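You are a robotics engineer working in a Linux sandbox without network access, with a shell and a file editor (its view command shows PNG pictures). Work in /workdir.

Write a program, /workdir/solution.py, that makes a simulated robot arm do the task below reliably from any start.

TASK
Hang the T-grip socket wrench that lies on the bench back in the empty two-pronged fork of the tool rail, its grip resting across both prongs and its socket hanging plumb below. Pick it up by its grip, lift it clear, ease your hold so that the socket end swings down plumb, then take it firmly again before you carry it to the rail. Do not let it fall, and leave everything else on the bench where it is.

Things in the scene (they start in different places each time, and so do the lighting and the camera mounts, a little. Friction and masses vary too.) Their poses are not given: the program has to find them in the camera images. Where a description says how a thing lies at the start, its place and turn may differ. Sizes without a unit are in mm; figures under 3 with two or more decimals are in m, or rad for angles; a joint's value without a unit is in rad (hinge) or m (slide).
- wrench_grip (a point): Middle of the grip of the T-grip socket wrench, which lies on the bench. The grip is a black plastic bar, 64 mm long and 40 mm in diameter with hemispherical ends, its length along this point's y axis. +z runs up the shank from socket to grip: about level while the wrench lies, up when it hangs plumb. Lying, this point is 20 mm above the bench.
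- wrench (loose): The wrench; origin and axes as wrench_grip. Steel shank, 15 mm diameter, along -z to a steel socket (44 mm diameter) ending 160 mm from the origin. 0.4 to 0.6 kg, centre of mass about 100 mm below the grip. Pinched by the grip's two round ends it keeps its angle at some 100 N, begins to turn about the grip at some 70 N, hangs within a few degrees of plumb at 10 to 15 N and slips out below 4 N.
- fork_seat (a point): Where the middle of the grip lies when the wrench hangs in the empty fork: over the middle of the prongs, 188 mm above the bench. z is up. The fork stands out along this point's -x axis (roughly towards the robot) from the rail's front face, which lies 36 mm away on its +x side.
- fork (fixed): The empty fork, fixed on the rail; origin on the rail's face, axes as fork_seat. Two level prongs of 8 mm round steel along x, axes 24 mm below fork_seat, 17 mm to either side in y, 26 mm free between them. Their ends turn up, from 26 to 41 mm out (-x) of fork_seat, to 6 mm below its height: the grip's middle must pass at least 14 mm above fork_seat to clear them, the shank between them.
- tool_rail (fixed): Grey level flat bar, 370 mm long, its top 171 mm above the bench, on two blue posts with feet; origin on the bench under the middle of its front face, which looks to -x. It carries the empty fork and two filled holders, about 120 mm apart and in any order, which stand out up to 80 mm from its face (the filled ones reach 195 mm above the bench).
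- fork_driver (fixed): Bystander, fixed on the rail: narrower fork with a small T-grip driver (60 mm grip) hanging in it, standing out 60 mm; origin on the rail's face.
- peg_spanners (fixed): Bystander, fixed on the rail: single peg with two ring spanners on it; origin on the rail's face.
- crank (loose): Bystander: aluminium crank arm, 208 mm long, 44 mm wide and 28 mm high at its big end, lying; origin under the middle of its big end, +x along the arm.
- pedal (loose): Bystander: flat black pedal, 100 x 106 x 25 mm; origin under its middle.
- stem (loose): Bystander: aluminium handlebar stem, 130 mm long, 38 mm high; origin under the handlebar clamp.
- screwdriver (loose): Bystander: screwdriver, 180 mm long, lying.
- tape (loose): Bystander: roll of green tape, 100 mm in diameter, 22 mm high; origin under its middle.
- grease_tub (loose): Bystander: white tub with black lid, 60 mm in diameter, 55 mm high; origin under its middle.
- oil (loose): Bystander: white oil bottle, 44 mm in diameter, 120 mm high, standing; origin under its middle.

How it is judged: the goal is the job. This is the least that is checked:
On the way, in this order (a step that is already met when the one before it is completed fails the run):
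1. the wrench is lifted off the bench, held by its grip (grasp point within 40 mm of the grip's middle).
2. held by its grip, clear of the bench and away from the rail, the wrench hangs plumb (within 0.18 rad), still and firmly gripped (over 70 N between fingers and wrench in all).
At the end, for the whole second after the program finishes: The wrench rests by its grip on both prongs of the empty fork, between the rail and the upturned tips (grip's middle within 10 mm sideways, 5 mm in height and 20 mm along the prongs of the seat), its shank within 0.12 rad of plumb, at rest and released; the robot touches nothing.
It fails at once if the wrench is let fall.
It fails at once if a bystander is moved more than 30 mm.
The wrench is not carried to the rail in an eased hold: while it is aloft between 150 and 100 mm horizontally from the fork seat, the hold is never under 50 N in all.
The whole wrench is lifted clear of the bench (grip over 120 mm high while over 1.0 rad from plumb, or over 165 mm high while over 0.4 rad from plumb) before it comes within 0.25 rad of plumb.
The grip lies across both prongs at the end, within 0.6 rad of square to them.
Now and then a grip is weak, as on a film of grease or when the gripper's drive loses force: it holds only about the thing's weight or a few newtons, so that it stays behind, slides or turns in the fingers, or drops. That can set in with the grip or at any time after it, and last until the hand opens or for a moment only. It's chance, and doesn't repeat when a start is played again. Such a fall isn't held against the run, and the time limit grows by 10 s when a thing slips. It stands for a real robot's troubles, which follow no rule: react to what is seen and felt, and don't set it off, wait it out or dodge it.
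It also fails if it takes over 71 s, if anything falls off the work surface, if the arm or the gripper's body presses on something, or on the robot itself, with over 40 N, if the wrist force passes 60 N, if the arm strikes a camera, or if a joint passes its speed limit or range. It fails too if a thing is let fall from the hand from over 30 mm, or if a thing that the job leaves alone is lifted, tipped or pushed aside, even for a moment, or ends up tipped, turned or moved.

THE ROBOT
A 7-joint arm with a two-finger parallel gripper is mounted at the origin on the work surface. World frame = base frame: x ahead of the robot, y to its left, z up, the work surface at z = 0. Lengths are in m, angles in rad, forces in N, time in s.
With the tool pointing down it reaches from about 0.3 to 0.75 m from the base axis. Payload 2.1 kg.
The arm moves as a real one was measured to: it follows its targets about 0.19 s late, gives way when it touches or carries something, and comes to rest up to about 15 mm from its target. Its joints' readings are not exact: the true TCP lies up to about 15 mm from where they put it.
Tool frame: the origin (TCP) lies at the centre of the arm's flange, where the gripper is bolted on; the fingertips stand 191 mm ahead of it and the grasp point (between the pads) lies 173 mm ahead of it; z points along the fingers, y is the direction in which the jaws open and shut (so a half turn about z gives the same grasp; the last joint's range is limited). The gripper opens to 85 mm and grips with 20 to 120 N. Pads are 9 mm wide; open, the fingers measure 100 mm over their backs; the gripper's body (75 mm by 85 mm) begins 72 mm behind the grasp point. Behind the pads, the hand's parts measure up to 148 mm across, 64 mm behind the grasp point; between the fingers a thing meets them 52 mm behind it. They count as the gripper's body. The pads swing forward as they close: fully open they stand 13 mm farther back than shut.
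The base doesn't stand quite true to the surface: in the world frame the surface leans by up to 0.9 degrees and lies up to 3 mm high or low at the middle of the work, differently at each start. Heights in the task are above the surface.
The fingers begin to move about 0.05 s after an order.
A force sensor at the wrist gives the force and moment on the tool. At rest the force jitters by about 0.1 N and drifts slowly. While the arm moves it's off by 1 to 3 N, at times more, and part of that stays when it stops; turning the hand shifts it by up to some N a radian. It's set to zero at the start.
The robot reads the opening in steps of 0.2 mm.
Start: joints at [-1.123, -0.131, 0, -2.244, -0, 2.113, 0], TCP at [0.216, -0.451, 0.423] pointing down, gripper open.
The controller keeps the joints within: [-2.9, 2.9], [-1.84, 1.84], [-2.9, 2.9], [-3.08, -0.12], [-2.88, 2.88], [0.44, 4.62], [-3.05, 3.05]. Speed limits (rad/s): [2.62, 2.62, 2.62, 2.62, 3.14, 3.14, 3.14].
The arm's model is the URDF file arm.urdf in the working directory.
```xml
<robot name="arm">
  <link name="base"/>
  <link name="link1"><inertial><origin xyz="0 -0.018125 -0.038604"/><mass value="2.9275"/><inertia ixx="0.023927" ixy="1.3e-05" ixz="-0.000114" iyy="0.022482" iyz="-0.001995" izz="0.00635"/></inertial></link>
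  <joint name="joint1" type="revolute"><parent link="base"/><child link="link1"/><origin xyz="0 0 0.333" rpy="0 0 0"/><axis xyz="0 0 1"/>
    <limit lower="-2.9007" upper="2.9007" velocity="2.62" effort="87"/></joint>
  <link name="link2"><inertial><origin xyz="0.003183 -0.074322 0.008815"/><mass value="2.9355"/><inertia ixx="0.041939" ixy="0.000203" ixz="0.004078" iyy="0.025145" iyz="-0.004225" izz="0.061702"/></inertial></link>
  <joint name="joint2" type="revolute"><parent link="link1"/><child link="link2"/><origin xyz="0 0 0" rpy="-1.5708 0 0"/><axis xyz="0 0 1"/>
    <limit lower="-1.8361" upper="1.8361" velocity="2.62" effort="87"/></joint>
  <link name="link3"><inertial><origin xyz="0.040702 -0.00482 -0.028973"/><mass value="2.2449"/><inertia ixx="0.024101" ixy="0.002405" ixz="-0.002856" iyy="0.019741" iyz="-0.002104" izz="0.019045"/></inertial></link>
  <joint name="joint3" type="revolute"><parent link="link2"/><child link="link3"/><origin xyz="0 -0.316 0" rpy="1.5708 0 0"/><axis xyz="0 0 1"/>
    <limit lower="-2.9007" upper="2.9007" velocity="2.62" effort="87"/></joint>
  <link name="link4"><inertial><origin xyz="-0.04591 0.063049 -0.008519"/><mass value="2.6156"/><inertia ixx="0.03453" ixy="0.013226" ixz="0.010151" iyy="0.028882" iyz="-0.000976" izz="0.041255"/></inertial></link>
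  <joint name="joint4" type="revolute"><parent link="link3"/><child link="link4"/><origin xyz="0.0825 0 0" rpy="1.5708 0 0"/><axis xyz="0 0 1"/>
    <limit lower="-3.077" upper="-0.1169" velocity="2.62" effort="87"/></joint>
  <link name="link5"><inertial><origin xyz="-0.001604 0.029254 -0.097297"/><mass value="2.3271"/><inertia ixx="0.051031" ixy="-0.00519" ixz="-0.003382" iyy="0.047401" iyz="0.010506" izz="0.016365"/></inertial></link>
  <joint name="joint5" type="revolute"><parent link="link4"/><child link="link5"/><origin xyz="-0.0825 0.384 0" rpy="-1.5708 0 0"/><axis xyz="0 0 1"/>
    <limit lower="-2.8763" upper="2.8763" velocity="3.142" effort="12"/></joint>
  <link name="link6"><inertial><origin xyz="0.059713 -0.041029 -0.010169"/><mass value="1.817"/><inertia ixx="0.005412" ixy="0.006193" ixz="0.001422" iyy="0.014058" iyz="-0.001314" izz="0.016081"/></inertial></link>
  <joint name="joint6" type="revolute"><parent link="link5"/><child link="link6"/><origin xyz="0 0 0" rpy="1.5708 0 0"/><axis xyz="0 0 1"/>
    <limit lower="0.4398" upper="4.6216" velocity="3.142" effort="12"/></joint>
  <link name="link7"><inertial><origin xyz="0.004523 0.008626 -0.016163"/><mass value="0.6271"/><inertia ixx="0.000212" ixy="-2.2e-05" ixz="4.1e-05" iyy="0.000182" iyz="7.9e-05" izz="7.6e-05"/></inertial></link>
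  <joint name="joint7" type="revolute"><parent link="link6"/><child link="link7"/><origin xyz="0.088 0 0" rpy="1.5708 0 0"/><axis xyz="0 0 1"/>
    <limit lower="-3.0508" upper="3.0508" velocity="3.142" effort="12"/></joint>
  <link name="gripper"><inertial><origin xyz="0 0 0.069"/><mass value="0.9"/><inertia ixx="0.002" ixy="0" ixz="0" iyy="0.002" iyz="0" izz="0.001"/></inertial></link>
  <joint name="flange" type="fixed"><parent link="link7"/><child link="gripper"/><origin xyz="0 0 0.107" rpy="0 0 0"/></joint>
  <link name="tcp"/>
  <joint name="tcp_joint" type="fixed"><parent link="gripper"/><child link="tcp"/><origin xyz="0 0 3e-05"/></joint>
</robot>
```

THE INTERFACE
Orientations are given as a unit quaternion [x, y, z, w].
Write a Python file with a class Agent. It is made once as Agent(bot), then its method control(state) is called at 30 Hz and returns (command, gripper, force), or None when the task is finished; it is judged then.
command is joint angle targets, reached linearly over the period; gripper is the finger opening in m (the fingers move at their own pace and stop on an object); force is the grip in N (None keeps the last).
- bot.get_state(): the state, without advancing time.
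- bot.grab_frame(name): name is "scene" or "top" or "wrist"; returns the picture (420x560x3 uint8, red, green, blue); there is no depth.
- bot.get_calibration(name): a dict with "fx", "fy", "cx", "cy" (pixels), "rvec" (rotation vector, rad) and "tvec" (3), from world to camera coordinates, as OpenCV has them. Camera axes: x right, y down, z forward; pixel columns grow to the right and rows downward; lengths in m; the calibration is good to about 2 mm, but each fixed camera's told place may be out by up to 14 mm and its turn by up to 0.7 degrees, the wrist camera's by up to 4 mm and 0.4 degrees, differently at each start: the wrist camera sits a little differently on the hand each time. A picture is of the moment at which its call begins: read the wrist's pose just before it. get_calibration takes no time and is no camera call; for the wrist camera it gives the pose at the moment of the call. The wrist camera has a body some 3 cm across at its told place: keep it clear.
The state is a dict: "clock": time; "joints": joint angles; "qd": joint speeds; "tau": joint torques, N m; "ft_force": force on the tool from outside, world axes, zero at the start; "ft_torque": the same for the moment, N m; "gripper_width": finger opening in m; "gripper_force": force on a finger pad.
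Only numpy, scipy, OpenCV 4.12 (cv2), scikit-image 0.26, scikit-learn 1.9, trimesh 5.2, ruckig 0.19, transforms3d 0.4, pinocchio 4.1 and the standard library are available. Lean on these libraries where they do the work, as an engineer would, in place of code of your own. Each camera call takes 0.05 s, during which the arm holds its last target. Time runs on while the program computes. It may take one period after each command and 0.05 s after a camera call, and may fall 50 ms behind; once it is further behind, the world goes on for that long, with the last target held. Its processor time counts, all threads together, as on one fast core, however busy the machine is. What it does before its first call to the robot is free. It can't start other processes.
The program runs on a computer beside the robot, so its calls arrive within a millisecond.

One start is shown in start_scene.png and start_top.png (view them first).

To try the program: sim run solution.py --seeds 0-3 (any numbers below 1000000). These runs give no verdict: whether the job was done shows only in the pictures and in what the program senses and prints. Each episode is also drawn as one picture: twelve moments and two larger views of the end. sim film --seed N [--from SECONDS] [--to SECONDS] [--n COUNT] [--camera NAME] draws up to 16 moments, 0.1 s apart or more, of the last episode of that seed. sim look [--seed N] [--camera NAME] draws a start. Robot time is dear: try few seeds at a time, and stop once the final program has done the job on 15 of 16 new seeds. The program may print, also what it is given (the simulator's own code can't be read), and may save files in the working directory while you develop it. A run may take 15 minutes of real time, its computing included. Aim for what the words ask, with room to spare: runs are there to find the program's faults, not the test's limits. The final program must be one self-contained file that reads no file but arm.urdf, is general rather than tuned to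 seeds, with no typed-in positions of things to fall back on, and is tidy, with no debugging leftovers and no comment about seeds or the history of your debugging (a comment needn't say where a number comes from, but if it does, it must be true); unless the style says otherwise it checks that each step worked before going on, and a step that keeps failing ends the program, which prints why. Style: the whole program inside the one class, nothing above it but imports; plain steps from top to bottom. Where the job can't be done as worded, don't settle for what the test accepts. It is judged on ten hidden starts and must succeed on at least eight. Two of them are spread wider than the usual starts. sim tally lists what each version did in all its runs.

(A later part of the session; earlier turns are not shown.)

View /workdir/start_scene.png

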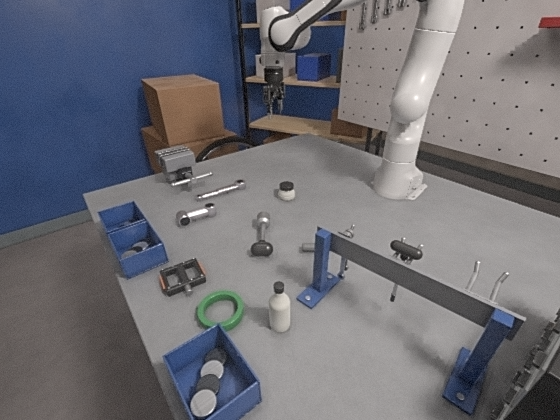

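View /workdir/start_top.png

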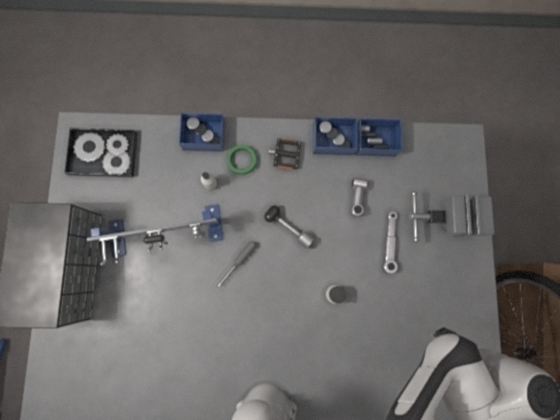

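```bash
cd /workdir && cat -n solution.py | sed -n 1,400p
```

```bash
cd /workdir && cat -n solution.py | sed -n 400,800p
```

```bash
cd /workdir && cat dev/dbg.py dev/ed.py dev/show.py; ls dev data | head -100; sim tally
```

```text
     1	from collections import deque
     2	from types import SimpleNamespace
     3	
     4	import cv2
     5	import numpy as np
     6	import pinocchio as pin
     7	from ruckig import InputParameter, Ruckig, Trajectory
     8	from scipy import ndimage
     9	from scipy.optimize import least_squares
    10	
    11	
    12	class Agent:
    13	    """Hangs the T-grip wrench in the empty fork of the tool rail.
    14	
    15	    Every pose is (x, y, z, yaw). The hand's pose is that of its grasp point; it points down,
    16	    unless it has to tilt about the jaws' axis to get past something. A lying wrench's pose is
    17	    its grip's middle and the heading towards its socket.
    18	    The steps are generators that yield once per control period; job() lists them in order.
    19	    """
    20	
    21	    class Setback(Exception):
    22	        """A step did not work."""
    23	
    24	    class Touch(Setback):
    25	        """The open hand met something."""
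    26	
    27	    ATTEMPTS = 4
    28	    PERIOD = 1 / 30
    29	
    30	    GRIP_RADIUS = 0.020
    31	    WRENCH_LENGTH = 0.160
    32	    SEAT_HEIGHT = 0.188
    33	    SEAT_TO_RAIL = 0.036
    34	    HOLDER_PITCH = 0.120
    35	
    36	    CARRY_HEIGHT = 0.30      # the hanging socket clears the tallest loose thing
    37	    STAND_OFF = 0.088        # in front of the seat, where the socket clears the prongs' tips
    38	    ENTRY_HEIGHT = 0.040     # above the seat, while the shank goes between the prongs
    39	
    40	    GRASP_DEPTH = 0.173
    41	    OPEN = 0.085
    42	    FIRM = 120.0
    43	    EASED = 13.0
    44	    STICKING = 0.10          # how far short of plumb an eased hold stops the wrench
    45	    QUARTER_SWING = 0.16     # a quarter of the wrench's period when it rocks on the prongs
    46	
    47	    LAG = np.array([0.18, 0.24, 0.19, 0.23, 0.19, 0.17, 0.19])
    48	    FRICTION = np.array([0.007, 0.012, 0.0, 0.016, 0.008, 0.017, 0.009])
    49	    TRIMMED = [0, 1, 3, 5, 6]
    50	    JOINT_SPEED = np.array([1.1, 1.1, 1.1, 1.1, 1.5, 1.5, 1.9])
    51	    JOINT_LOW = np.array([-2.85, -1.79, -2.85, -3.03, -2.83, 0.49, -3.025])
    52	    JOINT_HIGH = np.array([2.85, 1.79, 2.85, -0.17, 2.83, 4.57, 3.025])
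    53	    WRIST_RANGE = 3.0
    54	
    55	    CAMERA_ON_HAND = np.array([-0.085, -0.022, 0.155])
    56	    HAND_ROW = 340           # below this row of the wrist picture there is only the hand
    57	    PLAN_CORNER = np.array([-0.1, -1.05])
    58	    PLAN_CELL = 0.0025
    59	    PLAN_SHAPE = (460, 840)
    60	
    61	    def __init__(self, bot):
    62	        self.model = pin.buildModelFromUrdf("arm.urdf")
    63	        self.data = self.model.createData()
    64	        self.tcp = self.model.getFrameId("tcp")
    65	        self.bot = bot
    66	        self.opening = self.OPEN
    67	        self.holding, self.untouched = False, None
    68	        self.mount, self.mount_known = np.zeros(2), False
    69	        self.loads, self.pad_forces = deque(maxlen=4), deque(maxlen=4)
    70	        self.steps = self.job()
    71	
    72	    def control(self, state):
    73	        self.state = state
    74	        self.loads.append(np.r_[state["ft_force"], state["ft_torque"]])
    75	        self.pad_forces.append(state["gripper_force"])
    76	        try:
    77	            next(self.steps)
    78	        except StopIteration:
    79	            return None
    80	        return self.servo(), self.opening, self.FIRM
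    81	
    82	    # ------------------------------------------------------------------ the job
    83	
    84	    def job(self):
    85	        self.start_servo()
    86	        self.park = self.goal.copy()
    87	        overview = self.look("top")
    88	        try:
    89	            yield from self.find_fork(overview)
    90	        except self.Setback as reason:
    91	            print(f"Giving up: {reason}.")
    92	            return
    93	        for attempt in range(1, self.ATTEMPTS + 1):
    94	            try:
    95	                yield from self.find_wrench(overview)
    96	                yield from self.pick_up()
    97	                yield from self.lift_clear(self.room_map(overview))
    98	                if not (yield from self.swing_plumb(self.socket_side * self.STICKING)):
    99	                    yield from self.renew_hold()
   100	                yield from self.carry_to_fork()
   101	                yield from self.lower_into_fork()
   102	                yield from self.release()
   103	                yield from self.check_hanging()
   104	                print(f"The wrench hangs in the fork after {self.state['clock']:.1f} s.")
   105	                return
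   106	            except self.Setback as reason:
   107	                print(f"Attempt {attempt} failed at {self.state['clock']:.1f} s: {reason}.")
   108	                yield from self.back_off()
   109	                overview = self.look("top")
   110	        print("Giving up: every attempt failed.")
   111	
   112	    def find_fork(self, overview):
   113	        """Find the rail from above, then its empty fork with the wrist camera."""
   114	        rail = self.spot_rail(overview)
   115	        if rail is None:
   116	            raise self.Setback("the rail is not in the top picture")
   117	        spots = self.grid(np.arange(-0.035, 0.036, 0.005), np.arange(-0.17, 0.17, 0.002), [0], [-0.06, 0, 0.06])
   118	        guesses = np.c_[self.place(rail, spots[:, :3] + [-self.SEAT_TO_RAIL, 0, self.SEAT_HEIGHT]),
   119	                        rail[3] + spots[:, 3]]
   120	        for sideways in (0, -0.08, 0.08):
   121	            yield from self.move(self.facing(self.place(rail, [-0.12, sideways, 0.31]), rail[3] + np.pi))
   122	            yield from self.settle(0.008)
   123	            view = self.look()
   124	            guess, strength = self.best_guess(view, self.fork_outline, guesses)
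   125	            self.seat, quality = self.fit([view], self.fork_outline, guess, (3, 2.5, 2), 0.005)
   126	            along = self.relative(rail, self.seat[:3])[1] / self.HOLDER_PITCH
   127	            slot = round(along)
   128	            if strength > 0.25 and quality > 0.45 and abs(along - slot) < 0.4:
   129	                self.seat[3] = (self.seat[3] + rail[3]) / 2
   130	                middle = self.place(self.seat, [self.SEAT_TO_RAIL, -slot * self.HOLDER_PITCH, -self.SEAT_HEIGHT])
   131	                self.rail = np.r_[middle, self.seat[3]]
   132	                return
   133	        raise self.Setback("no empty fork is to be seen on the rail")
   134	
   135	    def find_wrench(self, overview):
   136	        """Hover over the wrench, turned for the grasp, and measure its pose."""
   137	        hanging = self.facing(self.seat, self.seat[3] + np.pi)
   138	        for guess in self.spot_wrench(overview)[:3]:
   139	            hover = 0.15 if self.rail_gap(guess[:3]) > 0.11 else 0.24
   140	            grasp = self.grasp_pose(guess, hanging, 2.8)
   141	            first = grasp if self.mount_known else self.facing(grasp, grasp[3] + np.pi)
   142	            yield from self.move(np.r_[first[:2], 0.25, first[3]])
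   143	            view = yield from self.look_from(first, hover)
   144	            self.wrench = self.find_grip(view, guess, 0.045)
   145	            if self.wrench is not None:
   146	                break
   147	            yield from self.move(np.r_[first[:2], 0.25, first[3]])
   148	        else:
   149	            raise self.Setback("the wrench is not to be seen")
   150	        self.wrench[3] = guess[3] + self.wrap(2 * (self.wrench[3] - guess[3])) / 2
   151	        grasp = self.grasp_pose(self.wrench, grasp, 2.95)
   152	        if not self.mount_known:
   153	            # Two views half a turn apart show where the camera really sits on the hand.
   154	            opposite = grasp if abs(grasp[3] - first[3]) > 2 else self.facing(grasp, first[3] + np.pi)
   155	            views = [view, (yield from self.look_from(opposite, hover))]
   156	            self.wrench, quality = self.fit(views, self.grip_outline, self.wrench, (12, 6, 3, 2), calibrate=True)
   157	            if quality < 0.55:
   158	                self.mount = np.zeros(2)
   159	                raise self.Setback("the two views of the grip do not agree")
   160	            self.mount_known = True
   161	        if abs(grasp[3] - self.goal[3]) > 0.2:
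   162	            yield from self.move(np.r_[grasp[:2], hover, grasp[3]])
   163	
   164	    def pick_up(self):
   165	        """Pinch the two ends of the lying grip, leaning the hand away from anything it meets."""
   166	        self.socket_side = np.sign(np.cos(self.wrench[3] - self.goal[3]))
   167	        tilt = 0.0
   168	        for _ in range(3):
   169	            try:
   170	                # The grip rolls a little across the pads as the socket swings down; start it short of the middle.
   171	                self.wrench = yield from self.take_grip(self.wrench, 0.0015 * self.socket_side, tilt)
   172	                self.bench = self.wrench[2] - self.GRIP_RADIUS
   173	                return
   174	            except self.Touch:
   175	                push = self.relative([0, 0, 0, self.goal[3]], (self.load() - self.untouched)[:3])[0]
   176	                print("The hand met something beside the grip: leaning away.")
   177	                self.untouched = None
   178	                yield from self.move(self.raised(self.goal, self.wrench[2] + 0.1 - self.goal[2], tilt), 0.15, 0.8)
   179	                tilt += 0.35 * (np.sign(push) if abs(push) > 1.5 else self.socket_side)
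   180	                self.opening = 0.078
   181	                yield from self.move(self.raised(np.r_[self.wrench[:3], self.goal[3]], 0.1, tilt), 0.15, 0.5, tilt=tilt)
   182	                yield from self.settle(0.004)
   183	        raise self.Setback("there is no room for the hand around the grip")
   184	
   185	    def take_grip(self, grip, offset=0.0, tilt=0.0):
   186	        """Centre the open hand on the grip by sight and close it. Returns the grip's pose."""
   187	        self.untouched = self.load()
   188	        for height, speed, tolerance in [(0.05, 0.15, 0.004)] + 3 * [(0.002, 0.06, 0.001)]:
   189	            yaw = self.goal[3] + self.wrap(2 * (grip[3] - self.goal[3])) / 2
   190	            target = np.r_[self.place(np.r_[grip[:3], yaw], [-offset, 0, 0]), yaw]
   191	            yield from self.move(self.raised(target, height, tilt), speed, 0.4)
   192	            yield from self.settle(tolerance, 1.7)
   193	            view = self.look()
   194	            grip, quality = self.fit([view], self.grip_outline, grip, (8, 4, 2))
   195	            if quality < 0.55:
   196	                raise self.Setback("the grip was lost from sight")
   197	            miss = self.in_hand(view, grip) - [offset, 0, 0]
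   198	            if (abs(miss) < [0.0009, 0.003, 0.0045]).all() and abs(np.sin(grip[3] - view.hand[3])) < 0.025:
   199	                break
   200	        if (abs(miss) > [0.002, 0.005, 0.007]).any():
   201	            raise self.Setback("the hand would not centre on the grip")
   202	        self.unloaded, self.untouched = self.load(), None
   203	        if not (yield from self.close_hand()):
   204	            raise self.Setback("the grip is not held firmly")
   205	        self.holding = True
   206	        return grip
   207	
   208	    def lift_clear(self, room):
   209	        """Lift the wrench level, out from under anything, and take it to a free place for the swing."""
   210	        self.swing_spot = self.free_place(room)
   211	        lying = self.goal.copy()
   212	        for _ in range(3):
   213	            low = self.raised(lying, 0.045, self.tilt)
   214	            out = low + np.r_[self.place([0, 0, 0, self.wrench[3]], [-self.room_to_lift(), 0, 0]), 0]
   215	            high = np.r_[out[:2], self.CARRY_HEIGHT, out[3]]
   216	            for pose in [high] if np.allclose(out[:2], lying[:2]) else [low, out, high]:
   217	                if (yield from self.move(pose, 0.15, 0.35, until=self.lift_trouble)):
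   218	                    break
   219	            else:
   220	                break
   221	            if self.lift_trouble() == "turned":
   222	                yield from self.set_down(lying[2] - 0.004)
   223	                raise self.Setback("the wrench turned in the fingers as it was lifted")
   224	            print("The wrench is caught under something: drawing it out.")
   225	            shift = np.r_[self.way_out(room), 0]
   226	            yield from self.move(lying + [0, 0, 0.007, 0], 0.1, 0.8)
   227	            lying, self.wrench = lying + shift, self.wrench + shift
   228	            yield from self.move(lying + [0, 0, 0.007, 0], 0.08, 0.4)
   229	        else:
   230	            yield from self.set_down(lying[2] - 0.004)
   231	            raise self.Setback("the wrench stays caught")
   232	        yield from self.move(self.part_way(np.r_[self.swing_spot, self.CARRY_HEIGHT], self.goal), 0.3, 0.7,
   233	                             tilt=-self.socket_side * self.STICKING)
   234	
   235	    def lift_trouble(self):
   236	        """What the wrist feels to be wrong while the level wrench rises: "caught", "turned" or None."""
   237	        force, moment = self.relative([0, 0, 0, self.wrench[3]], (self.load() - self.unloaded).reshape(2, 3))
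   238	        offset = self.GRASP_DEPTH * np.sin(self.tilt) * self.socket_side
   239	        about_grip = moment[1] + 0.08 * force[0] - offset * force[2]
   240	        risen = self.hand_pose()[2] - self.wrench[2]
   241	        if risen > 0.008 and (force[2] < -9 or abs(about_grip) > 0.9):
   242	            return "caught"
   243	        if 0.037 < risen < 0.125 and abs(about_grip) < 0.15:
   244	            return "turned"
   245	        return None
   246	
   247	    def swing_plumb(self, overswing):
   248	        """Ease the hold until the socket hangs plumb, then take the wrench firmly again.
   249	
   250	        Friction stops the wrench a little short of plumb, so the hand is tilted by that
   251	        overswing while the wrench swings down, and set upright afterwards.
   252	        """
   253	        for _ in range(3):
   254	            yield from self.move(self.goal, 0.1, 0.4, tilt=-overswing)
   255	            yield from self.ease(self.EASED, gently_below=88)
   256	            yield from self.wait(0.2)
   257	            yield from self.move(self.goal, 0.06, 0.3, tilt=0.0)
   258	            yield from self.wait_still(2.0)
   259	            hang = self.measure_hang()
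   260	            if hang is not None and abs(hang.lean[0]) < 0.05:
   261	                break
   262	            lean = np.copysign(0.12, overswing) if hang is None else hang.lean[0]
   263	            overswing = np.copysign(min(abs(overswing + lean), 0.3), lean)
   264	        firm = yield from self.close_hand()
   265	        self.hang = self.measure_hang()
   266	        if self.hang is None or np.hypot(*self.hang.lean) > 0.13:
   267	            yield from self.set_down(self.bench + self.GRIP_RADIUS)
   268	            raise self.Setback("the wrench does not hang plumb")
   269	        return firm and self.hang.grip[2] > -0.01
   270	
   271	    def carry_to_fork(self):
   272	        """Carry the hanging wrench, around the rail's end if need be, to the front of the fork."""
   273	        front = self.facing(self.place(self.seat, [-0.115, 0, self.CARRY_HEIGHT - self.SEAT_HEIGHT]),
   274	                            self.seat[3] + np.pi)
   275	        for _ in range(3):
   276	            here = self.relative(self.rail, self.goal[:3])
   277	            route = [front]
   278	            if here[0] > -0.15:
   279	                corner = self.place(self.rail, [-0.15, np.clip(here[1], -0.3, 0.3), here[2]])
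   280	                route.insert(0, self.part_way(corner, front))
   281	            for pose in route:
   282	                if (yield from self.move(pose, 0.35, 0.8, until=lambda: self.state["gripper_force"] < 60)):
   283	                    break
   284	            else:
   285	                return
   286	            for corner in route[-2::-1]:
   287	                yield from self.move(self.part_way(corner, self.goal), 0.3, 0.6)
   288	            yield from self.move(self.part_way(np.r_[self.swing_spot, self.CARRY_HEIGHT], self.goal), 0.3, 0.6)
   289	            yield from self.renew_hold()
   290	        yield from self.set_down(self.bench + self.GRIP_RADIUS)
   291	        raise self.Setback("the hold keeps weakening")
   292	
   293	    def lower_into_fork(self):
   294	        """Thread the shank between the prongs and lower the grip until they carry it."""
   295	        for _ in range(3):
   296	            yield from self.move(self.hand_for([-self.STAND_OFF, 0, self.ENTRY_HEIGHT]), 0.15, 0.5)
   297	            yield from self.settle(0.005)
   298	            self.sight_fork()
   299	            self.hang = self.measure_hang() or self.hang
   300	            yield from self.move(self.hand_for([-0.068, 0, self.ENTRY_HEIGHT]), 0.05, 0.3)
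   301	            yield from self.settle(0.0025)
   302	            start = self.load()
   303	            if (yield from self.move(self.hand_for([0, 0, self.ENTRY_HEIGHT - 0.01]), 0.045, 0.3,
   304	                                     until=lambda: np.linalg.norm((self.load() - start)[:2]) > 7)):
   305	                continue
   306	            yield from self.wait(0.2)
   307	            if (yield from self.lower_onto(self.hand_for([0, 0, -0.026]), 0.025)):
   308	                return
   309	            yield from self.move(self.hand_for([0, 0, self.ENTRY_HEIGHT]), 0.08, 0.4)
   310	        yield from self.move(self.hand_for([-0.11, 0, self.ENTRY_HEIGHT]), 0.08, 0.4)
   311	        yield from self.set_down(self.bench + self.GRIP_RADIUS)
   312	        raise self.Setback("the wrench would not go into the fork")
   313	
   314	    def release(self):
   315	        """Let go so that the wrench is left still, and take the hand away.
   316	
   317	        Nothing damps its rocking on the prongs, so it is let roll for a quarter of a swing
   318	        and caught lightly at the bottom, until it no longer moves.
   319	        """
   320	        self.holding = False
   321	        yield from self.ease(11, gently_below=0)
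   322	        touching = self.opening
   323	        for _ in range(4):
   324	            for _ in range(2):
   325	                self.opening = touching + 0.003
   326	                yield from self.wait(self.QUARTER_SWING)
   327	                self.opening = touching
   328	                yield from self.wait(0.27)
   329	            self.opening = touching + 0.006
   330	            if (yield from self.measure_rocking()) < 0.015:
   331	                break
   332	            self.opening = touching
   333	            yield from self.wait(0.4)
   334	        self.opening = self.OPEN
   335	        yield from self.wait(0.2)
   336	        self.trimming = True
   337	        yield from self.move(self.goal + [0, 0, 0.06, 0], 0.15, 0.6)
   338	
   339	    def check_hanging(self):
   340	        """See that the wrench was left on the seat."""
   341	        yield from self.settle(0.015)
   342	        grip = self.find_grip(self.look(), self.seat, 0.024)
   343	        if grip is None or (abs(self.relative(self.seat, grip[:3])) > [0.022, 0.01, 0.02]).any():
   344	            raise self.Setback("the wrench is not on the seat")
   345	
   346	    # ------------------------------------------------------------------ holding and recovering
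   347	
   348	    def load(self):
   349	        """The wrist's force and moment, lightly smoothed."""
   350	        return np.mean(self.loads, axis=0)
   351	
   352	    def close_hand(self):
   353	        """Close with full force. Returns whether something of the grip's size is held firmly."""
   354	        self.opening, self.trimming = 0.0, False
   355	        firm = 0
   356	        for _ in range(30):
   357	            yield from self.tick()
   358	            firm = firm + 1 if self.state["gripper_force"] > 90 and self.state["gripper_width"] > 0.05 else 0
   359	            if firm == 10:
   360	                break
   361	        self.trimming = True
   362	        return firm == 10
   363	
   364	    def ease(self, force, gently_below):
   365	        """Open step by step until a pad's force is down to this, as the drive never yields by itself."""
   366	        self.opening = self.opening or self.state["gripper_width"]
   367	        for _ in range(40):
   368	            pressing = self.state["gripper_force"]
   369	            if pressing < force + 1.5:
   370	                return
   371	            self.opening += 0.0006 if pressing > max(gently_below, 25) else 0.0002
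   372	            yield from self.wait(0.1 if pressing > gently_below else 0.14)
   373	
   374	    def wait_still(self, patience):
   375	        """Wait until the wrist feels no swinging, or until patience runs out."""
   376	        moments = deque(maxlen=14)
   377	        for _ in range(round(patience / self.PERIOD)):
   378	            yield from self.tick()
   379	            moments.append(self.load()[3:5])
   380	            if len(moments) == 14 and np.linalg.norm(np.std(moments, axis=0)) < 0.02:
   381	                return
   382	
   383	    def lower_onto(self, pose, speed):
   384	        """Go down towards pose until something carries the wrench's weight. Returns whether it does."""
   385	        start = self.load()[2]
   386	
   387	        def carried():
   388	            return self.load()[2] - start > 3
   389	
   390	        for _ in range(3):
   391	            yield from self.move(pose, speed, 0.4, until=carried)
   392	            self.trimming = False
   393	            yield from self.wait(0.3)
   394	            if carried():
   395	                return True
   396	        self.trimming = True
   397	        return False
   398	
   399	    def set_down(self, height):
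   400	        """Lower the wrench until the bench carries it, and let go."""
```

```text
   400	        """Lower the wrench until the bench carries it, and let go."""
   401	        yield from self.lower_onto(np.r_[self.goal[:2], height, self.goal[3]], 0.06)
   402	        self.holding, self.opening = False, self.OPEN
   403	        yield from self.wait(0.5)
   404	        self.trimming = True
   405	
   406	    def renew_hold(self):
   407	        """Stand the hanging wrench on its socket, open the hand and take the grip anew."""
   408	        print("The hold is poor: taking the grip anew.")
   409	        standing = self.bench + self.WRENCH_LENGTH
   410	        yield from self.move(np.r_[self.goal[:2], standing + 0.035, self.goal[3]], 0.2, 0.6)
   411	        yield from self.set_down(standing - 0.025)
   412	        grip = self.find_grip(self.look(), self.hand_pose(), 0.02)
   413	        if grip is None:
   414	            raise self.Setback("the wrench did not stay standing")
   415	        yield from self.take_grip(grip)
   416	        yield from self.move(np.r_[self.goal[:2], self.CARRY_HEIGHT, self.goal[3]], 0.2, 0.6)
   417	        self.hang = self.measure_hang() or self.hang
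   418	
   419	    def back_off(self):
   420	        """Open the hand and take the arm out of the top camera's view."""
   421	        self.holding, self.untouched, self.trimming = False, None, True
   422	        self.opening = self.OPEN
   423	        yield from self.wait(0.3)
   424	        yield from self.move(self.raised(self.goal, max(0, 0.26 - self.goal[2]), self.tilt), 0.3, 1.0)
   425	        yield from self.move(self.part_way(self.park, self.goal), tilt=0.0)
   426	        yield from self.settle(0.01)
   427	
   428	    # ------------------------------------------------------------------ places
   429	
   430	    def rail_gap(self, points):
   431	        """Level distance from the rail with its holders."""
   432	        local = self.relative(self.rail, points)
   433	        return np.hypot(np.maximum(abs(local[..., 0] + 0.024) - 0.058, 0), np.maximum(abs(local[..., 1]) - 0.185, 0))
   434	
   435	    def grasp_pose(self, wrench, like, limit):
   436	        """Of the two ways round to pinch the grip, the one that keeps the camera off the rail,
   437	        the last joint within limit, and that joint nearest to where the pose like has it."""
   438	        def cost(pose):
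   439	            crowding = max(0, 0.06 - self.rail_gap(self.place(pose, self.CAMERA_ON_HAND)))
   440	            turn = self.wrist_turn(pose)
   441	            return 200 * crowding + 10 * (abs(turn) > limit) + abs(turn - self.wrist_turn(like))
   442	
   443	        return min((self.facing(wrench, wrench[3] + half) for half in (0, np.pi)), key=cost)
   444	
   445	    def room_to_lift(self):
   446	        """How far to draw the wrench back by its grip before nothing on the rail is above it."""
   447	        backs = np.arange(0, 0.16, 0.01)
   448	        gaps = np.array([self.rail_gap(self.place(self.wrench, self.grid([0.08 - back, 0.12 - back, 0.15 - back],
   449	                                                                         [0], [0]))).min() for back in backs])
   450	        return backs[np.argmax(gaps > 0.03)]
   451	
   452	    def room_map(self, overview):
   453	        """A function giving the distance from points to the nearest thing, the wrench aside."""
   454	        light = np.log(self.plan_view(overview, overview.grey, 0.02) + 5)
   455	        bare = (ndimage.gaussian_gradient_magnitude(light, 1.2) < 0.04).astype(np.uint8)
   456	
   457	        def cells(points):
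   458	            return ((points[..., :2] - self.PLAN_CORNER) / self.PLAN_CELL)[..., ::-1]
   459	
   460	        ends = cells(self.place(self.wrench, [[0, 0, 0], [0.15, 0, 0]])).astype(int).tolist()
   461	        cv2.line(bare, *ends, 1, 44)
   462	        distances = cv2.distanceTransform(bare, cv2.DIST_L2, 3) * self.PLAN_CELL
   463	        return lambda points: self.sample(distances, cells(points))
   464	
   465	    def way_out(self, room):
   466	        """The level shift, more or less grip first, that brings the lying wrench onto the barest bench."""
   467	        footprint = self.place(self.wrench, [[0, 0.04, 0], [0, -0.04, 0], [-0.02, 0, 0], [0.14, 0, 0]])
   468	        swerves = np.array([0, -0.5, 0.5, -1, 1])
   469	        shifts = -0.08 * np.c_[np.cos(self.wrench[3] + swerves), np.sin(self.wrench[3] + swerves), 0 * swerves]
   470	        rooms = np.minimum(room(footprint + shifts[:, None]), 0.04)
   471	        return shifts[np.argmax(rooms.sum(axis=1) - 0.01 * abs(swerves))]
   472	
   473	    def free_place(self, room):
   474	        """A place well away from the rail and on the way to the fork, over bare bench."""
   475	        spots = self.grid(np.arange(0.3, 0.61, 0.02), np.arange(-0.5, 0.5, 0.02), [0])
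   476	        spots = spots[(abs(np.linalg.norm(spots, axis=1) - 0.49) < 0.13) & (self.rail_gap(spots) > 0.19)]
   477	        way_there = self.rail_gap(np.linspace(self.wrench[:3], spots, 8)).min(axis=0)
   478	        detour = np.linalg.norm(spots - self.wrench[:3], axis=1) + np.linalg.norm(spots - self.seat[:3], axis=1)
   479	        return spots[np.argmax(np.minimum(room(spots), 0.18) + np.minimum(way_there, 0.06) - 0.1 * detour), :2]
   480	
   481	    def hand_for(self, offset):
   482	        """The hand's pose that holds the wrench at this offset from the seat, camera over the rail."""
   483	        turn = self.goal[3] + self.wrap(self.seat[3] + np.pi - self.goal[3])
   484	        target = self.place(self.seat, offset)
   485	        bearing = np.arctan2(target[1], target[0])
   486	        yaw = np.clip(turn, bearing - self.WRIST_RANGE, bearing + self.WRIST_RANGE)
   487	        shank = self.hang.grip + [0, 0.03 * self.hang.lean[1], 0]
   488	        return np.r_[target - self.place([0, 0, 0, yaw], shank), yaw]
   489	
   490	    def facing(self, point, yaw):
   491	        """The hand's pose at point with this yaw, or as near to it as the last joint can turn."""
   492	        bearing = np.arctan2(point[1], point[0])
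   493	        return np.r_[point[:3], bearing - np.clip(self.wrap(bearing - yaw), -self.WRIST_RANGE, self.WRIST_RANGE)]
   494	
   495	    def part_way(self, point, pose):
   496	        """The hand's pose at point, with the last joint turned at most 1.5 rad towards where pose has it."""
   497	        now, then = self.wrist_turn(self.goal), self.wrist_turn(pose)
   498	        return np.r_[point[:3], np.arctan2(point[1], point[0]) - now - np.clip(then - now, -1.5, 1.5)]
   499	
   500	    def raised(self, pose, height, tilt):
   501	        """The hand's pose drawn back along its tilted axis until it is this much higher."""
   502	        return np.r_[self.place(pose, [height * np.tan(tilt), 0, height]), pose[3]]
   503	
   504	    def in_hand(self, view, pose):
   505	        """Where a pose is from the grasp point: across the pads, along the jaws, and up the fingers."""
   506	        x, y, z = self.relative(view.hand, pose[:3])
   507	        return np.array([x * np.cos(self.tilt) - z * np.sin(self.tilt), y, x * np.sin(self.tilt) + z * np.cos(self.tilt)])
   508	
   509	    @staticmethod
   510	    def wrist_turn(pose):
   511	        """The last joint's angle at a pose of the hand."""
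   512	        return np.arctan2(pose[1], pose[0]) - pose[3]
   513	
   514	    @staticmethod
   515	    def place(pose, points):
   516	        """World positions of points given in the frame of a pose."""
   517	        c, s = np.cos(pose[3]), np.sin(pose[3])
   518	        return np.asarray(points) @ np.array([[c, s, 0], [-s, c, 0], [0, 0, 1]]) + pose[:3]
   519	
   520	    def relative(self, pose, points):
   521	        """The inverse of place."""
   522	        return self.place([0, 0, 0, -pose[3]], np.asarray(points) - pose[:3])
   523	
   524	    @staticmethod
   525	    def wrap(angle):
   526	        return (angle + np.pi) % (2 * np.pi) - np.pi
   527	
   528	    @staticmethod
   529	    def grid(*axes):
   530	        return np.stack(np.meshgrid(*axes, indexing="ij"), -1).reshape(-1, len(axes))
   531	
   532	    # ------------------------------------------------------------------ motion
   533	
   534	    def start_servo(self):
   535	        self.joints = np.array(self.state["joints"], float)
   536	        self.goal, self.tilt = self.hand_pose(), 0.0
   537	        self.history = deque([(self.state["clock"] - 1, self.joints)], maxlen=15)
   538	        self.readings = deque([self.joints], maxlen=3)
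   539	        self.trim, self.drag = np.zeros(7), np.zeros(7)
   540	        self.trimming = True
   541	
   542	    def servo(self):
   543	        """Joint targets: the plan, a push against friction along it, and a slow trim for what is left."""
   544	        now, measured = self.state["clock"], np.array(self.state["joints"], float)
   545	        self.drag = np.clip(self.drag + 8 * (self.joints - self.history[-1][1]), -self.FRICTION, self.FRICTION)
   546	        self.history.append((now, self.joints))
   547	        self.readings.append(measured)
   548	        if self.trimming:
   549	            times, plan = zip(*self.history)
   550	            due = np.array([np.interp(now - lag, times, joint) for lag, joint in zip(self.LAG, np.transpose(plan))])
   551	            jacobian = pin.computeFrameJacobian(self.model, self.data, measured, self.tcp, pin.LOCAL)
   552	            jacobian = np.r_[jacobian[:3] + np.cross(jacobian[3:].T, [0, 0, self.GRASP_DEPTH]).T, 0.1 * jacobian[3:]]
   553	            error = np.zeros(7)
   554	            error[self.TRIMMED] = np.linalg.lstsq(jacobian[:, self.TRIMMED], jacobian @ (due - measured))[0]
   555	            stuck = abs(measured - self.readings[0]) < 0.0002
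   556	            gain = np.where(stuck, 4, 2) * self.PERIOD / (1 + ((self.joints - due) / 0.02) ** 2)
   557	            wanted = self.drag + gain * np.sign(error) * np.clip(abs(error) - 0.0005, 0, 0.015)
   558	            self.drag = np.clip(wanted, -self.FRICTION, self.FRICTION)
   559	            self.trim = np.clip(self.trim + wanted - self.drag, -0.05, 0.05)
   560	        return np.clip(self.joints + self.trim + self.drag, self.JOINT_LOW, self.JOINT_HIGH)
   561	
   562	    def hand_pose(self):
   563	        """The hand's pose from the joint readings."""
   564	        joints = np.array(self.bot.get_state()["joints"], float)
   565	        pin.framesForwardKinematics(self.model, self.data, joints)
   566	        tool = self.data.oMf[self.tcp]
   567	        yaw, about = np.arctan2(tool.rotation[0, 1], -tool.rotation[1, 1]), joints[0] - joints[6]
   568	        return np.r_[tool.translation + self.GRASP_DEPTH * tool.rotation[:, 2], about + self.wrap(yaw - about)]
   569	
   570	    def solve(self, pose, tilt, joints):
   571	        """Joint angles near these for a pose and tilt of the hand, with the elbow upright."""
   572	        rotation = pin.rpy.rpyToMatrix(np.pi, tilt, pose[3])
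   573	        for _ in range(4):
   574	            jacobian = pin.computeFrameJacobian(self.model, self.data, joints, self.tcp, pin.LOCAL_WORLD_ALIGNED)
   575	            tool = pin.updateFramePlacement(self.model, self.data, self.tcp)
   576	            error = np.r_[pose[:3] - self.GRASP_DEPTH * rotation[:, 2] - tool.translation,
   577	                          pin.log3(rotation @ tool.rotation.T), -joints[2]]
   578	            square = np.vstack([jacobian, np.eye(7)[2]])
   579	            change = np.linalg.solve(square.T @ square + 1e-4 * np.eye(7), square.T @ error)
   580	            joints = np.clip(joints + change, self.JOINT_LOW, self.JOINT_HIGH)
   581	        return joints
   582	
   583	    def move(self, pose, speed=0.6, acceleration=1.5, until=None, tilt=None):
   584	        """Move the hand in a straight line. Returns True if until() ended the move early."""
   585	        start = np.r_[self.goal, self.tilt]
   586	        change = np.r_[pose, self.tilt if tilt is None else tilt] - start
   587	        path = [self.joints]
   588	        for point in np.linspace(start, start + change, 11)[1:]:
   589	            path.append(self.solve(point[:4], point[4], path[-1]))
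   590	        turning_time = np.max(abs(np.diff(path, axis=0)) * 10 / self.JOINT_SPEED) + 1e-4
   591	        length = np.linalg.norm(change[:3]) + 0.2 * abs(change[4]) + 1e-4
   592	        order, profile = InputParameter(1), Trajectory(1)
   593	        order.target_position = [1.0]
   594	        order.max_velocity = [min(speed / length, 1 / turning_time)]
   595	        order.max_acceleration = [min(acceleration / length, 3 / turning_time)]
   596	        order.max_jerk = [6 * order.max_acceleration[0]]
   597	        Ruckig(1).calculate(order, profile)
   598	        for time in np.arange(self.PERIOD, profile.duration + self.PERIOD, self.PERIOD):
   599	            point = start + profile.at_time(min(time, profile.duration))[0][0] * change
   600	            self.goal, self.tilt = point[:4], point[4]
   601	            self.joints = self.solve(self.goal, self.tilt, self.joints)
   602	            yield from self.tick()
   603	            if until is not None and until():
   604	                return True
   605	        return False
   606	
   607	    def settle(self, tolerance, patience=1.0):
   608	        """Wait until the hand is at rest within tolerance of its goal, or until patience runs out."""
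   609	        recent = deque(maxlen=4)
   610	        for _ in range(round(patience / self.PERIOD)):
   611	            yield from self.tick()
   612	            recent.append((self.hand_pose() - self.goal) * [1, 1, 0.5, 0.08])
   613	            at_rest = len(recent) == 4 and np.linalg.norm(np.ptp(recent, axis=0)) < 0.3 * tolerance
   614	            if at_rest and np.linalg.norm(recent[-1]) < tolerance:
   615	                return
   616	
   617	    def wait(self, seconds):
   618	        for _ in range(round(seconds / self.PERIOD)):
   619	            yield from self.tick()
   620	
   621	    def look_from(self, pose, height):
   622	        yield from self.move(np.r_[pose[:2], height, pose[3]], 0.25, 0.7)
   623	        yield from self.settle(0.006)
   624	        return self.look()
   625	
   626	    def tick(self):
   627	        """Let one period pass, and notice if the wrench has left the fingers or the open hand has met something."""
   628	        yield
   629	        if self.holding and (self.state["gripper_width"] < 0.045 or max(self.pad_forces) < 0.5):
   630	            raise self.Setback("the wrench slipped out of the fingers")
   631	        if self.untouched is not None and (np.linalg.norm((self.load() - self.untouched)[:3]) > 4
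   632	                                           or min(self.pad_forces) > 1):
   633	            raise self.Touch("the hand met something")
   634	
   635	    # ------------------------------------------------------------------ seeing the things
   636	
   637	    def spot_rail(self, view):
   638	        """Rough pose of the rail from its two blue feet and posts, or None."""
   639	        red, green, blue = cv2.GaussianBlur(view.image.astype(np.float32), (0, 0), 0.7).transpose(2, 0, 1)
   640	        tint = (blue - (red + green) / 2) / (blue + red + 20)
   641	        mask = tint - np.median(tint[140:, 100:-100]) > 0.04
   642	        filled = ndimage.binary_fill_holes(ndimage.binary_closing(mask, iterations=2)).astype(np.uint8)
   643	        too_wide = cv2.dilate(cv2.morphologyEx(filled, cv2.MORPH_OPEN, np.ones((23, 23))), np.ones((13, 13)))
   644	        painted = (mask & (too_wide == 0)).astype(np.float32)
   645	        nearby = cv2.dilate(painted, np.ones((7, 7)))
   646	        cells = 2 * np.argwhere(self.plan_view(view, nearby, 0.005)[::2, ::2] > 0.5)
   647	        spots = self.PLAN_CORNER + cells * self.PLAN_CELL
   648	        right = np.c_[spots, np.zeros(len(spots))][np.hypot(*spots.T) < 0.9]
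   649	        foot = self.grid([-0.073, -0.05, -0.03, -0.01, 0.01, 0.033], [-0.015, 0.015], [0.005])
   650	        post = self.grid([-0.02], [0], [0.06, 0.11, 0.17])
   651	        around = np.r_[self.grid([-0.092, 0.052], [-0.015, 0, 0.015], [0]),
   652	                       self.grid([-0.07, -0.05, 0.03], [-0.035, 0.035], [0])]
   653	        marks, weights = np.r_[foot, post, around], np.r_[np.full(15, 1 / 15), np.full(12, -1 / 12)]
   654	        best, best_score = None, 0.3
   655	        for yaw in np.arange(-1.2, 1.2, 0.02):
   656	            turn = np.array([0, 0, 0, yaw])
   657	            left = right + self.place(turn, [0, 0.32, 0])
   658	            paired = self.sample(nearby, self.project(view, left)) > 0.5
   659	            if not paired.any():
   660	                continue
   661	            scores = [self.sample(painted, self.project(view, side[paired, None] + self.place(turn, marks))) @ weights
   662	                      for side in (right, left)]
   663	            score = (scores[0] + scores[1] + np.minimum(*scores)) / 3
   664	            if score.max() > best_score:
   665	                best_score = score.max()
   666	                best = np.r_[right[paired][score.argmax()] + self.place(turn, [-0.04, 0.16, 0]), yaw]
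   667	        return best
   668	
   669	    def spot_wrench(self, view):
   670	        """Rough poses of things within reach that look like the lying wrench, likeliest first."""
   671	        plan = self.plan_view(view, view.grey, self.GRIP_RADIUS).astype(np.uint8)
   672	        light = np.log(plan + np.float32(5))
   673	        shade = np.log(cv2.medianBlur(plan, 51) + np.float32(5)) - light
   674	        blob = cv2.GaussianBlur(shade, (0, 0), 4)
   675	        cells = np.argwhere((blob == cv2.dilate(blob, np.ones((9, 9)))) & (blob > 0.2))
   676	        spots = self.PLAN_CORNER + cells * self.PLAN_CELL
   677	        in_reach = (spots[:, 0] > 0.2) & (abs(np.hypot(*spots.T) - 0.52) < 0.27)
   678	        pin.forwardKinematics(self.model, self.data, np.array(self.state["joints"], float))
   679	        forearm = self.project(view, np.linspace(self.data.oMi[4].translation, self.data.oMi[7].translation, 8))
   680	        pixels = self.project(view, np.c_[spots, np.zeros(len(spots))])
   681	        under_arm = (np.linalg.norm(pixels[:, None] - forearm, axis=2) < 45).any(axis=1)
   682	        black = np.clip(shade / 0.7, 0, 1)
   683	        edges = np.clip(cv2.GaussianBlur(ndimage.gaussian_gradient_magnitude(light, 0.8), (0, 0), 1) / 0.06, 0, 1)
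   684	
   685	        def capsule(radius):
   686	            end = radius * np.exp(1j * np.linspace(0, np.pi, 7)) + 0.012j
   687	            return np.r_[end, -end]
   688	
   689	        def points(xs, ys):
   690	            return self.grid(xs, ys) @ [1, 1j]
   691	
   692	        socket = [0.125, 0.14, 0.155]
   693	        cues = [(1.0, black, np.r_[capsule(0.015), capsule(0.008)]),
   694	                (-1.0, black, capsule(0.028)),
   695	                (0.6, edges, points(np.linspace(0.03, 0.11, 9), [-0.006, 0.006])),
   696	                (-0.6, edges, points(np.linspace(0.04, 0.1, 7), [-0.024, 0.024])),
   697	                (0.5, edges, np.r_[points(socket, [-0.02, 0.02]), points([0.159], [-0.01, 0.01])]),
   698	                (-0.5, edges, np.r_[points(socket, [-0.038, 0.038]), points([0.178], [-0.01, 0.01])])]
   699	        headings = np.arange(-np.pi, np.pi, 0.06)
   700	        shifts = self.grid(range(-3, 4), range(-3, 4))
   701	        found = []
   702	        for cell in cells[in_reach & ~under_arm]:
   703	            score = 0
   704	            for weight, image, marks in cues:
   705	                turned = np.exp(1j * headings)[:, None] * marks / self.PLAN_CELL
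   706	                rows = np.rint(turned.real).astype(int) + (cell[0] + shifts[:, 0, None, None])
   707	                columns = np.rint(turned.imag).astype(int) + (cell[1] + shifts[:, 1, None, None])
   708	                score = score + weight * image[rows, columns].mean(axis=-1)
   709	            by_heading = score.max(axis=0)
   710	            peaks = by_heading == ndimage.maximum_filter1d(by_heading, 15, mode="wrap")
   711	            for j in np.flatnonzero(peaks & (by_heading > 0.6)):
   712	                spot = self.PLAN_CORNER + (cell + shifts[score[:, j].argmax()]) * self.PLAN_CELL
   713	                found.append((by_heading[j], np.r_[spot, self.GRIP_RADIUS, headings[j]]))
   714	        steps = np.arange(-2, 3)
   715	        nudges = self.grid(0.002 * steps, 0.002 * steps, [0], 0.05 * steps)
   716	        ranked = []
   717	        for score, pose in sorted(found, key=lambda item: -item[0])[:14]:
   718	            pose, strength = self.best_guess(view, self.wrench_outline, pose + nudges)
   719	            ranked.append((score + 2 * strength, pose))
   720	        poses = []
   721	        for _, pose in sorted(ranked, key=lambda item: -item[0]):
   722	            if all(np.linalg.norm((pose - better)[:2]) > 0.03 for better in poses):
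   723	                poses.append(pose)
   724	        return poses
   725	
   726	    def find_grip(self, view, near, radius):
   727	        """The grip's pose (either way round) within radius of near, or None."""
   728	        steps = np.arange(-radius, radius + 0.001, 0.003)
   729	        guesses = near + self.grid(steps, steps, [0], np.arange(-6, 6) * np.pi / 12)
   730	        guess, _ = self.best_guess(view, self.grip_outline, guesses, blur=2)
   731	        grip, quality = self.fit([view], self.grip_outline, guess, (8, 4, 2, 2))
   732	        return grip if quality > 0.6 and abs(grip[2] - near[2]) < 0.035 else None
   733	
   734	    def measure_hang(self):
   735	        """Where the held grip is in the hand and how its shank leans (rad), or None if no socket is below it."""
   736	        view = self.look()
   737	        grip, quality = self.fit([view], self.grip_outline, view.hand, (10, 5, 2), 0.005)
   738	        if quality < 0.4:
   739	            return None
   740	        shifts = self.place([0, 0, 0, view.hand[3]],
   741	                            self.grid(np.arange(-0.04, 0.025, 0.001), np.arange(-0.02, 0.021, 0.001), [0]))
   742	        below, strength = self.best_guess(view, self.socket_outline, grip + np.c_[shifts, np.zeros(len(shifts))])
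   743	        if strength < 0.2:
   744	            return None
   745	        lean = self.relative([0, 0, 0, view.hand[3]], below[:3] - grip[:3])[:2] / 0.145
   746	        return SimpleNamespace(grip=self.in_hand(view, grip), lean=lean)
   747	
   748	    def measure_rocking(self):
   749	        """How far (rad) the freed wrench rocks either way, from how its grip rolls under the still hand."""
   750	        yield from self.wait(0.1)
   751	        grip, along = self.hand_pose(), []
   752	        for _ in range(6):
   753	            view = self.look()
   754	            grip, _ = self.fit([view], self.grip_outline, grip, (3, 2) if along else (10, 5, 2),
   755	                               1e-6 if along else 0.005)
   756	            along.append(self.in_hand(view, grip)[0])
   757	            yield from self.tick()
   758	        return np.ptp(along) / 2 / self.GRIP_RADIUS
   759	
   760	    def sight_fork(self):
   761	        """Measure the seat again from just in front of it."""
   762	        view = self.look()
   763	        shifts = self.place([0, 0, 0, self.seat[3]],
   764	                            self.grid(np.arange(-0.012, 0.013, 0.0015), np.arange(-0.012, 0.013, 0.001), [0]))
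   765	        guess, _ = self.best_guess(view, self.fork_outline, self.seat + np.c_[shifts, np.zeros(len(shifts))])
   766	        seat, quality = self.fit([view], self.fork_outline, guess, (3, 2.5, 2), 0.005)
   767	        if quality > 0.4:
   768	            self.seat = seat
   769	
   770	    # ------------------------------------------------------------------ outlines
   771	    # An outline is a thing's silhouette as seen from an eye in its own frame. Each row holds
   772	    # a point, its outward normal, and 1 if the thing is black there.
   773	
   774	    def grip_outline(self, eye):
   775	        ends = np.vstack([self.cap_outline(eye, np.array([0, 0.012 * side, 0]), [0, side, 0], self.GRIP_RADIUS, 30)
   776	                          for side in (-1, 1)])
   777	        ends[:, 6] = 1
   778	        return ends
   779	
   780	    def wrench_outline(self, eye):
   781	        return np.r_[self.grip_outline(eye),
   782	                     self.rod_outline(eye, [0.045, 0, 0], [0.105, 0, 0.001], 0.0075, 12),
   783	                     self.rod_outline(eye, [0.128, 0, 0.002], [0.155, 0, 0.002], 0.022, 6)]
   784	
   785	    def socket_outline(self, eye):
   786	        """The socket hanging below the grip, as far as it shows from above."""
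   787	        angles = np.arctan2(eye[1], eye[0]) + np.linspace(-1.4, 1.4, 24)
   788	        normals = np.c_[np.cos(angles), np.sin(angles), np.zeros(24)]
   789	        return np.r_[np.c_[0.022 * normals - [0, 0, self.WRENCH_LENGTH], normals, np.zeros(24)],
   790	                     self.rod_outline(eye, [0, 0, -0.125], [0, 0, -0.155], 0.022, 6)]
   791	
   792	    def fork_outline(self, eye):
   793	        parts = []
   794	        for side in (-1, 1):
   795	            root, bend = [0.029, 0.017 * side, -0.024], [-0.023, 0.017 * side, -0.024]
   796	            foot, tip = np.array([-0.029, 0.0178 * side, -0.0204]), np.array([-0.041, 0.021 * side, -0.006])
   797	            parts += [self.rod_outline(eye, root, bend, 0.004, 14), self.rod_outline(eye, foot, tip, 0.004, 5),
   798	                      self.cap_outline(eye, tip, tip - foot, 0.004, 7)]
   799	        return np.vstack(parts)
   800
```

```text
import pickle,time,os,zlib
exec(open('solution.py').read())
Base=Agent
np.set_printoptions(precision=4,suppress=True,linewidth=200)
class Agent(Base):
    def __init__(s,bot):
        super().__init__(bot); s.lim=float(open('dev/limit').read()); s.log=[]; s.shots=[]; s.notes=[]
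        for n in 'find_fork find_wrench pick_up lift_clear swing_plumb carry_to_fork lower_into_fork release check_hanging back_off renew_hold lower_onto set_down'.split():
            def w(*a,f=getattr(s,n),n=n):
                s.note('>'+n); return (yield from f(*a))
            setattr(s,n,w)
    def note(s,*a): s.notes.append('%5.1f '%s.state['clock']+' '.join(str(x) for x in a))
    def look(s,c='wrist'):
        v=super().look(c); s.shots.append((s.state['clock'],v)); return v
    def fit(s,views,o,*a,**k):
        p,q=super().fit(views,o,*a,**k)
        s.note('fit',o.__name__,p,'q%.2f'%q,'inhand',(s.relative(views[-1].hand,p[:3])*1e3).round(1),'%.3f'%(s.wrap(2*(p[3]-views[-1].hand[3]))/2),s.mount*1e3 if k else '')
        views[-1].__dict__.setdefault('marks',[]).append(s.outline_pixels(views[-1],o,p)[1]); return p,q
    def best_guess(s,v,o,*a,**k):
        p,q=super().best_guess(v,o,*a,**k)
        if v.on_wrist:
            s.note('guess',o.__name__,'%.2f'%q)
            if 'socket' in o.__name__: v.__dict__.setdefault('marks',[]).append(s.outline_pixels(v,o,p)[1])
        return p,q
    def measure_hang(s):
        h=super().measure_hang(); print('%.1f hang'%s.state['clock'],None if h is None else ((h.grip*1e3).round(1),h.lean.round(3)),'F%.0f w%.1f'%(s.state['gripper_force'],s.state['gripper_width']*1e3)); s.note('hang',h,'F%.1f w%.4f'%(s.state['gripper_force'],s.state['gripper_width'])); return h
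    def measure_rocking(s):
        n=len(s.notes);k=len(s.shots);r=yield from super().measure_rocking(); del s.notes[n:]; del s.shots[k+1:]; s.note('rocking %.4f'%r); print('rocking %.4f'%r); return r
    def take_grip(s,*a):
        g=yield from super().take_grip(*a); print('%.1f took'%s.state['clock'],(s.in_hand(s.shots[-1][1],g)*1e3).round(1),'side',s.socket_side,'mount',(s.mount*1e3).round(1),'w%.1f'%(s.state['gripper_width']*1e3)); return g
    def find_grip(s,v,near,r):
        g=super().find_grip(v,near,r)
        if near is getattr(s,'seat',0) and g is not None: print('on seat',(s.relative(s.seat,g[:3])*1e3).round(1),'%.3f'%(s.wrap(2*(g[3]-s.seat[3]))/2))
        return g
    def control(s,st):
        try: r=super().control(st)
        except Exception:
            import traceback; print(traceback.format_exc()); r=None
        s.log.append(dict(st,goal=s.goal.copy(),hand=s.hand_pose(),q=s.joints.copy(),trim=s.trim.copy(),w=s.opening,cmd=None if r is None else r[0]))
        if r is None or st['clock']>(float(open('dev/limit').read()) if not hasattr(s,'lim') else s.lim):
            s.look('scene')
            tag='%d_%04d'%(time.time(),zlib.crc32(s.shots[0][1].image.tobytes())%10000)
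            print('TAG',tag)
            for _,v in s.shots: v.grey=None
            pickle.dump((s.log,s.shots,s.notes),open('data/r_%s.pkl'%tag,'wb')); return None
        return r
s=open('/workdir/solution.py').read()
def rep(a,b):
    global s
    assert s.count(a)==1,(s.count(a),a)
    s=s.replace(a,b)
def between(a,b,new):
    global s
    i=s.index(a);j=s.index(b,i);s=s[:i]+new+s[j:]
def save(): open('/workdir/solution.py','w').write(s)
import pickle,cv2,numpy as np,sys,glob
sys.path.insert(0,'dev');from plot import plot
f=sorted(glob.glob('data/r_*%s*.pkl'%(sys.argv[1] if len(sys.argv)>1 else '')))[-1]
log,sh,notes=pickle.load(open(f,'rb'));print(f);print('\n'.join(notes))
ims=[]
for t,v in sh:
    im=v.image[...,::-1].copy()
    for m in getattr(v,'marks',[]):
        for x in m[::2]: cv2.circle(im,tuple(x.round().astype(int).tolist()),0,(0,0,255),-1)
    cv2.putText(im,'%.1f'%t,(5,15),0,.5,(0,255,255));ims.append(im[:360,30:510])
while len(ims)%4: ims.append(ims[0]*0)
cv2.imwrite('data/sheet.png',np.vstack([np.hstack(ims[i:i+4]) for i in range(0,len(ims),4)]))
g=lambda k:np.array([l[k] for l in log]);t=g('clock');e=np.clip((g('hand')-g('goal'))*1e3,-12,12)
plot([('goal z',t,[g('goal')[:,2],g('hand')[:,2]]),('err xyz mm',t,list(e.T[:3])),('force',t,list(g('ft_force').T)),('torque',t,list(g('ft_torque').T)),('padF',t,[g('gripper_force')]),('width',t,[np.clip(g('gripper_width'),.052,.068)*1e3]),('trim',t,list(g('trim').T[[0,1,3,5,6]]))],'data/plot.png')
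data:
fr.pkl
id.pkl
p0_1799216856145.pkl
p0_1799216857119.pkl
p1.pkl
p1_s4.pkl
p2.pkl
p2_osc.pkl
p2_osc2.pkl
plot.png
plot8.png
r_1799219103_7999.pkl
r_1799219279_7999.pkl
r_1799219465_9234.pkl
r_1799219721_5006.pkl
r_1799219922_5006.pkl
r_1799220019_5420.pkl
r_1799220020_9234.pkl
r_1799220043_1939.pkl
r_1799220045_0056.pkl
sheet.png
sheet0.png
sheet1.png
sway.png

dev:
core.txt
ctl.py
dbg.py
dbg2.py
ed.py
head.txt
ident.py
ident2.py
limit
mk0.py
motion.txt
plot.py
probe0.py
probe1.py
probe2.py
probe2_job.txt
show.py
show2.py
sway.py
t1.py
t2.py
t3.py
t4.py
top.py
version 1, dev/probe0.py: 2 runs, on seeds 0-1; peak wrist force 0 N, highest fall 0 mm, largest shift of a thing to be left alone 0 mm
version 2, dev/probe1.py: 1 runs, on seeds 4; peak wrist force 1 N, highest fall 0 mm, largest shift of a thing to be left alone 0 mm
version 3, dev/probe2.py: 1 runs, on seeds 5; peak wrist force 44 N, highest fall 0 mm, largest shift of a thing to be left alone 0 mm
version 4, dev/probe2.py: 1 runs, on seeds 5; peak wrist force 12 N, highest fall 0 mm, largest shift of a thing to be left alone 0 mm
version 5, dev/dbg.py: 1 runs, on seeds 5; peak wrist force 19 N, highest fall 4 mm, largest shift of a thing to be left alone 0 mm
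version 6, dev/dbg.py: 2 runs, on seeds 5; peak wrist force 10 N, highest fall 8 mm, largest shift of a thing to be left alone 0 mm
version 7, dev/dbg2.py: 2 runs, on seeds 6-7; peak wrist force 26 N, highest fall 142 mm, largest shift of a thing to be left alone 0 mm
version 8, dev/dbg2.py: 1 runs, on seeds 7; peak wrist force 7 N, highest fall 0 mm, largest shift of a thing to be left alone 0 mm
version 9, dev/dbg.py: 4 runs, on seeds 6,8,11,26; peak wrist force 56 N, highest fall 0 mm, largest shift of a thing to be left alone 0 mm
The program as it stands hasn't run.
```

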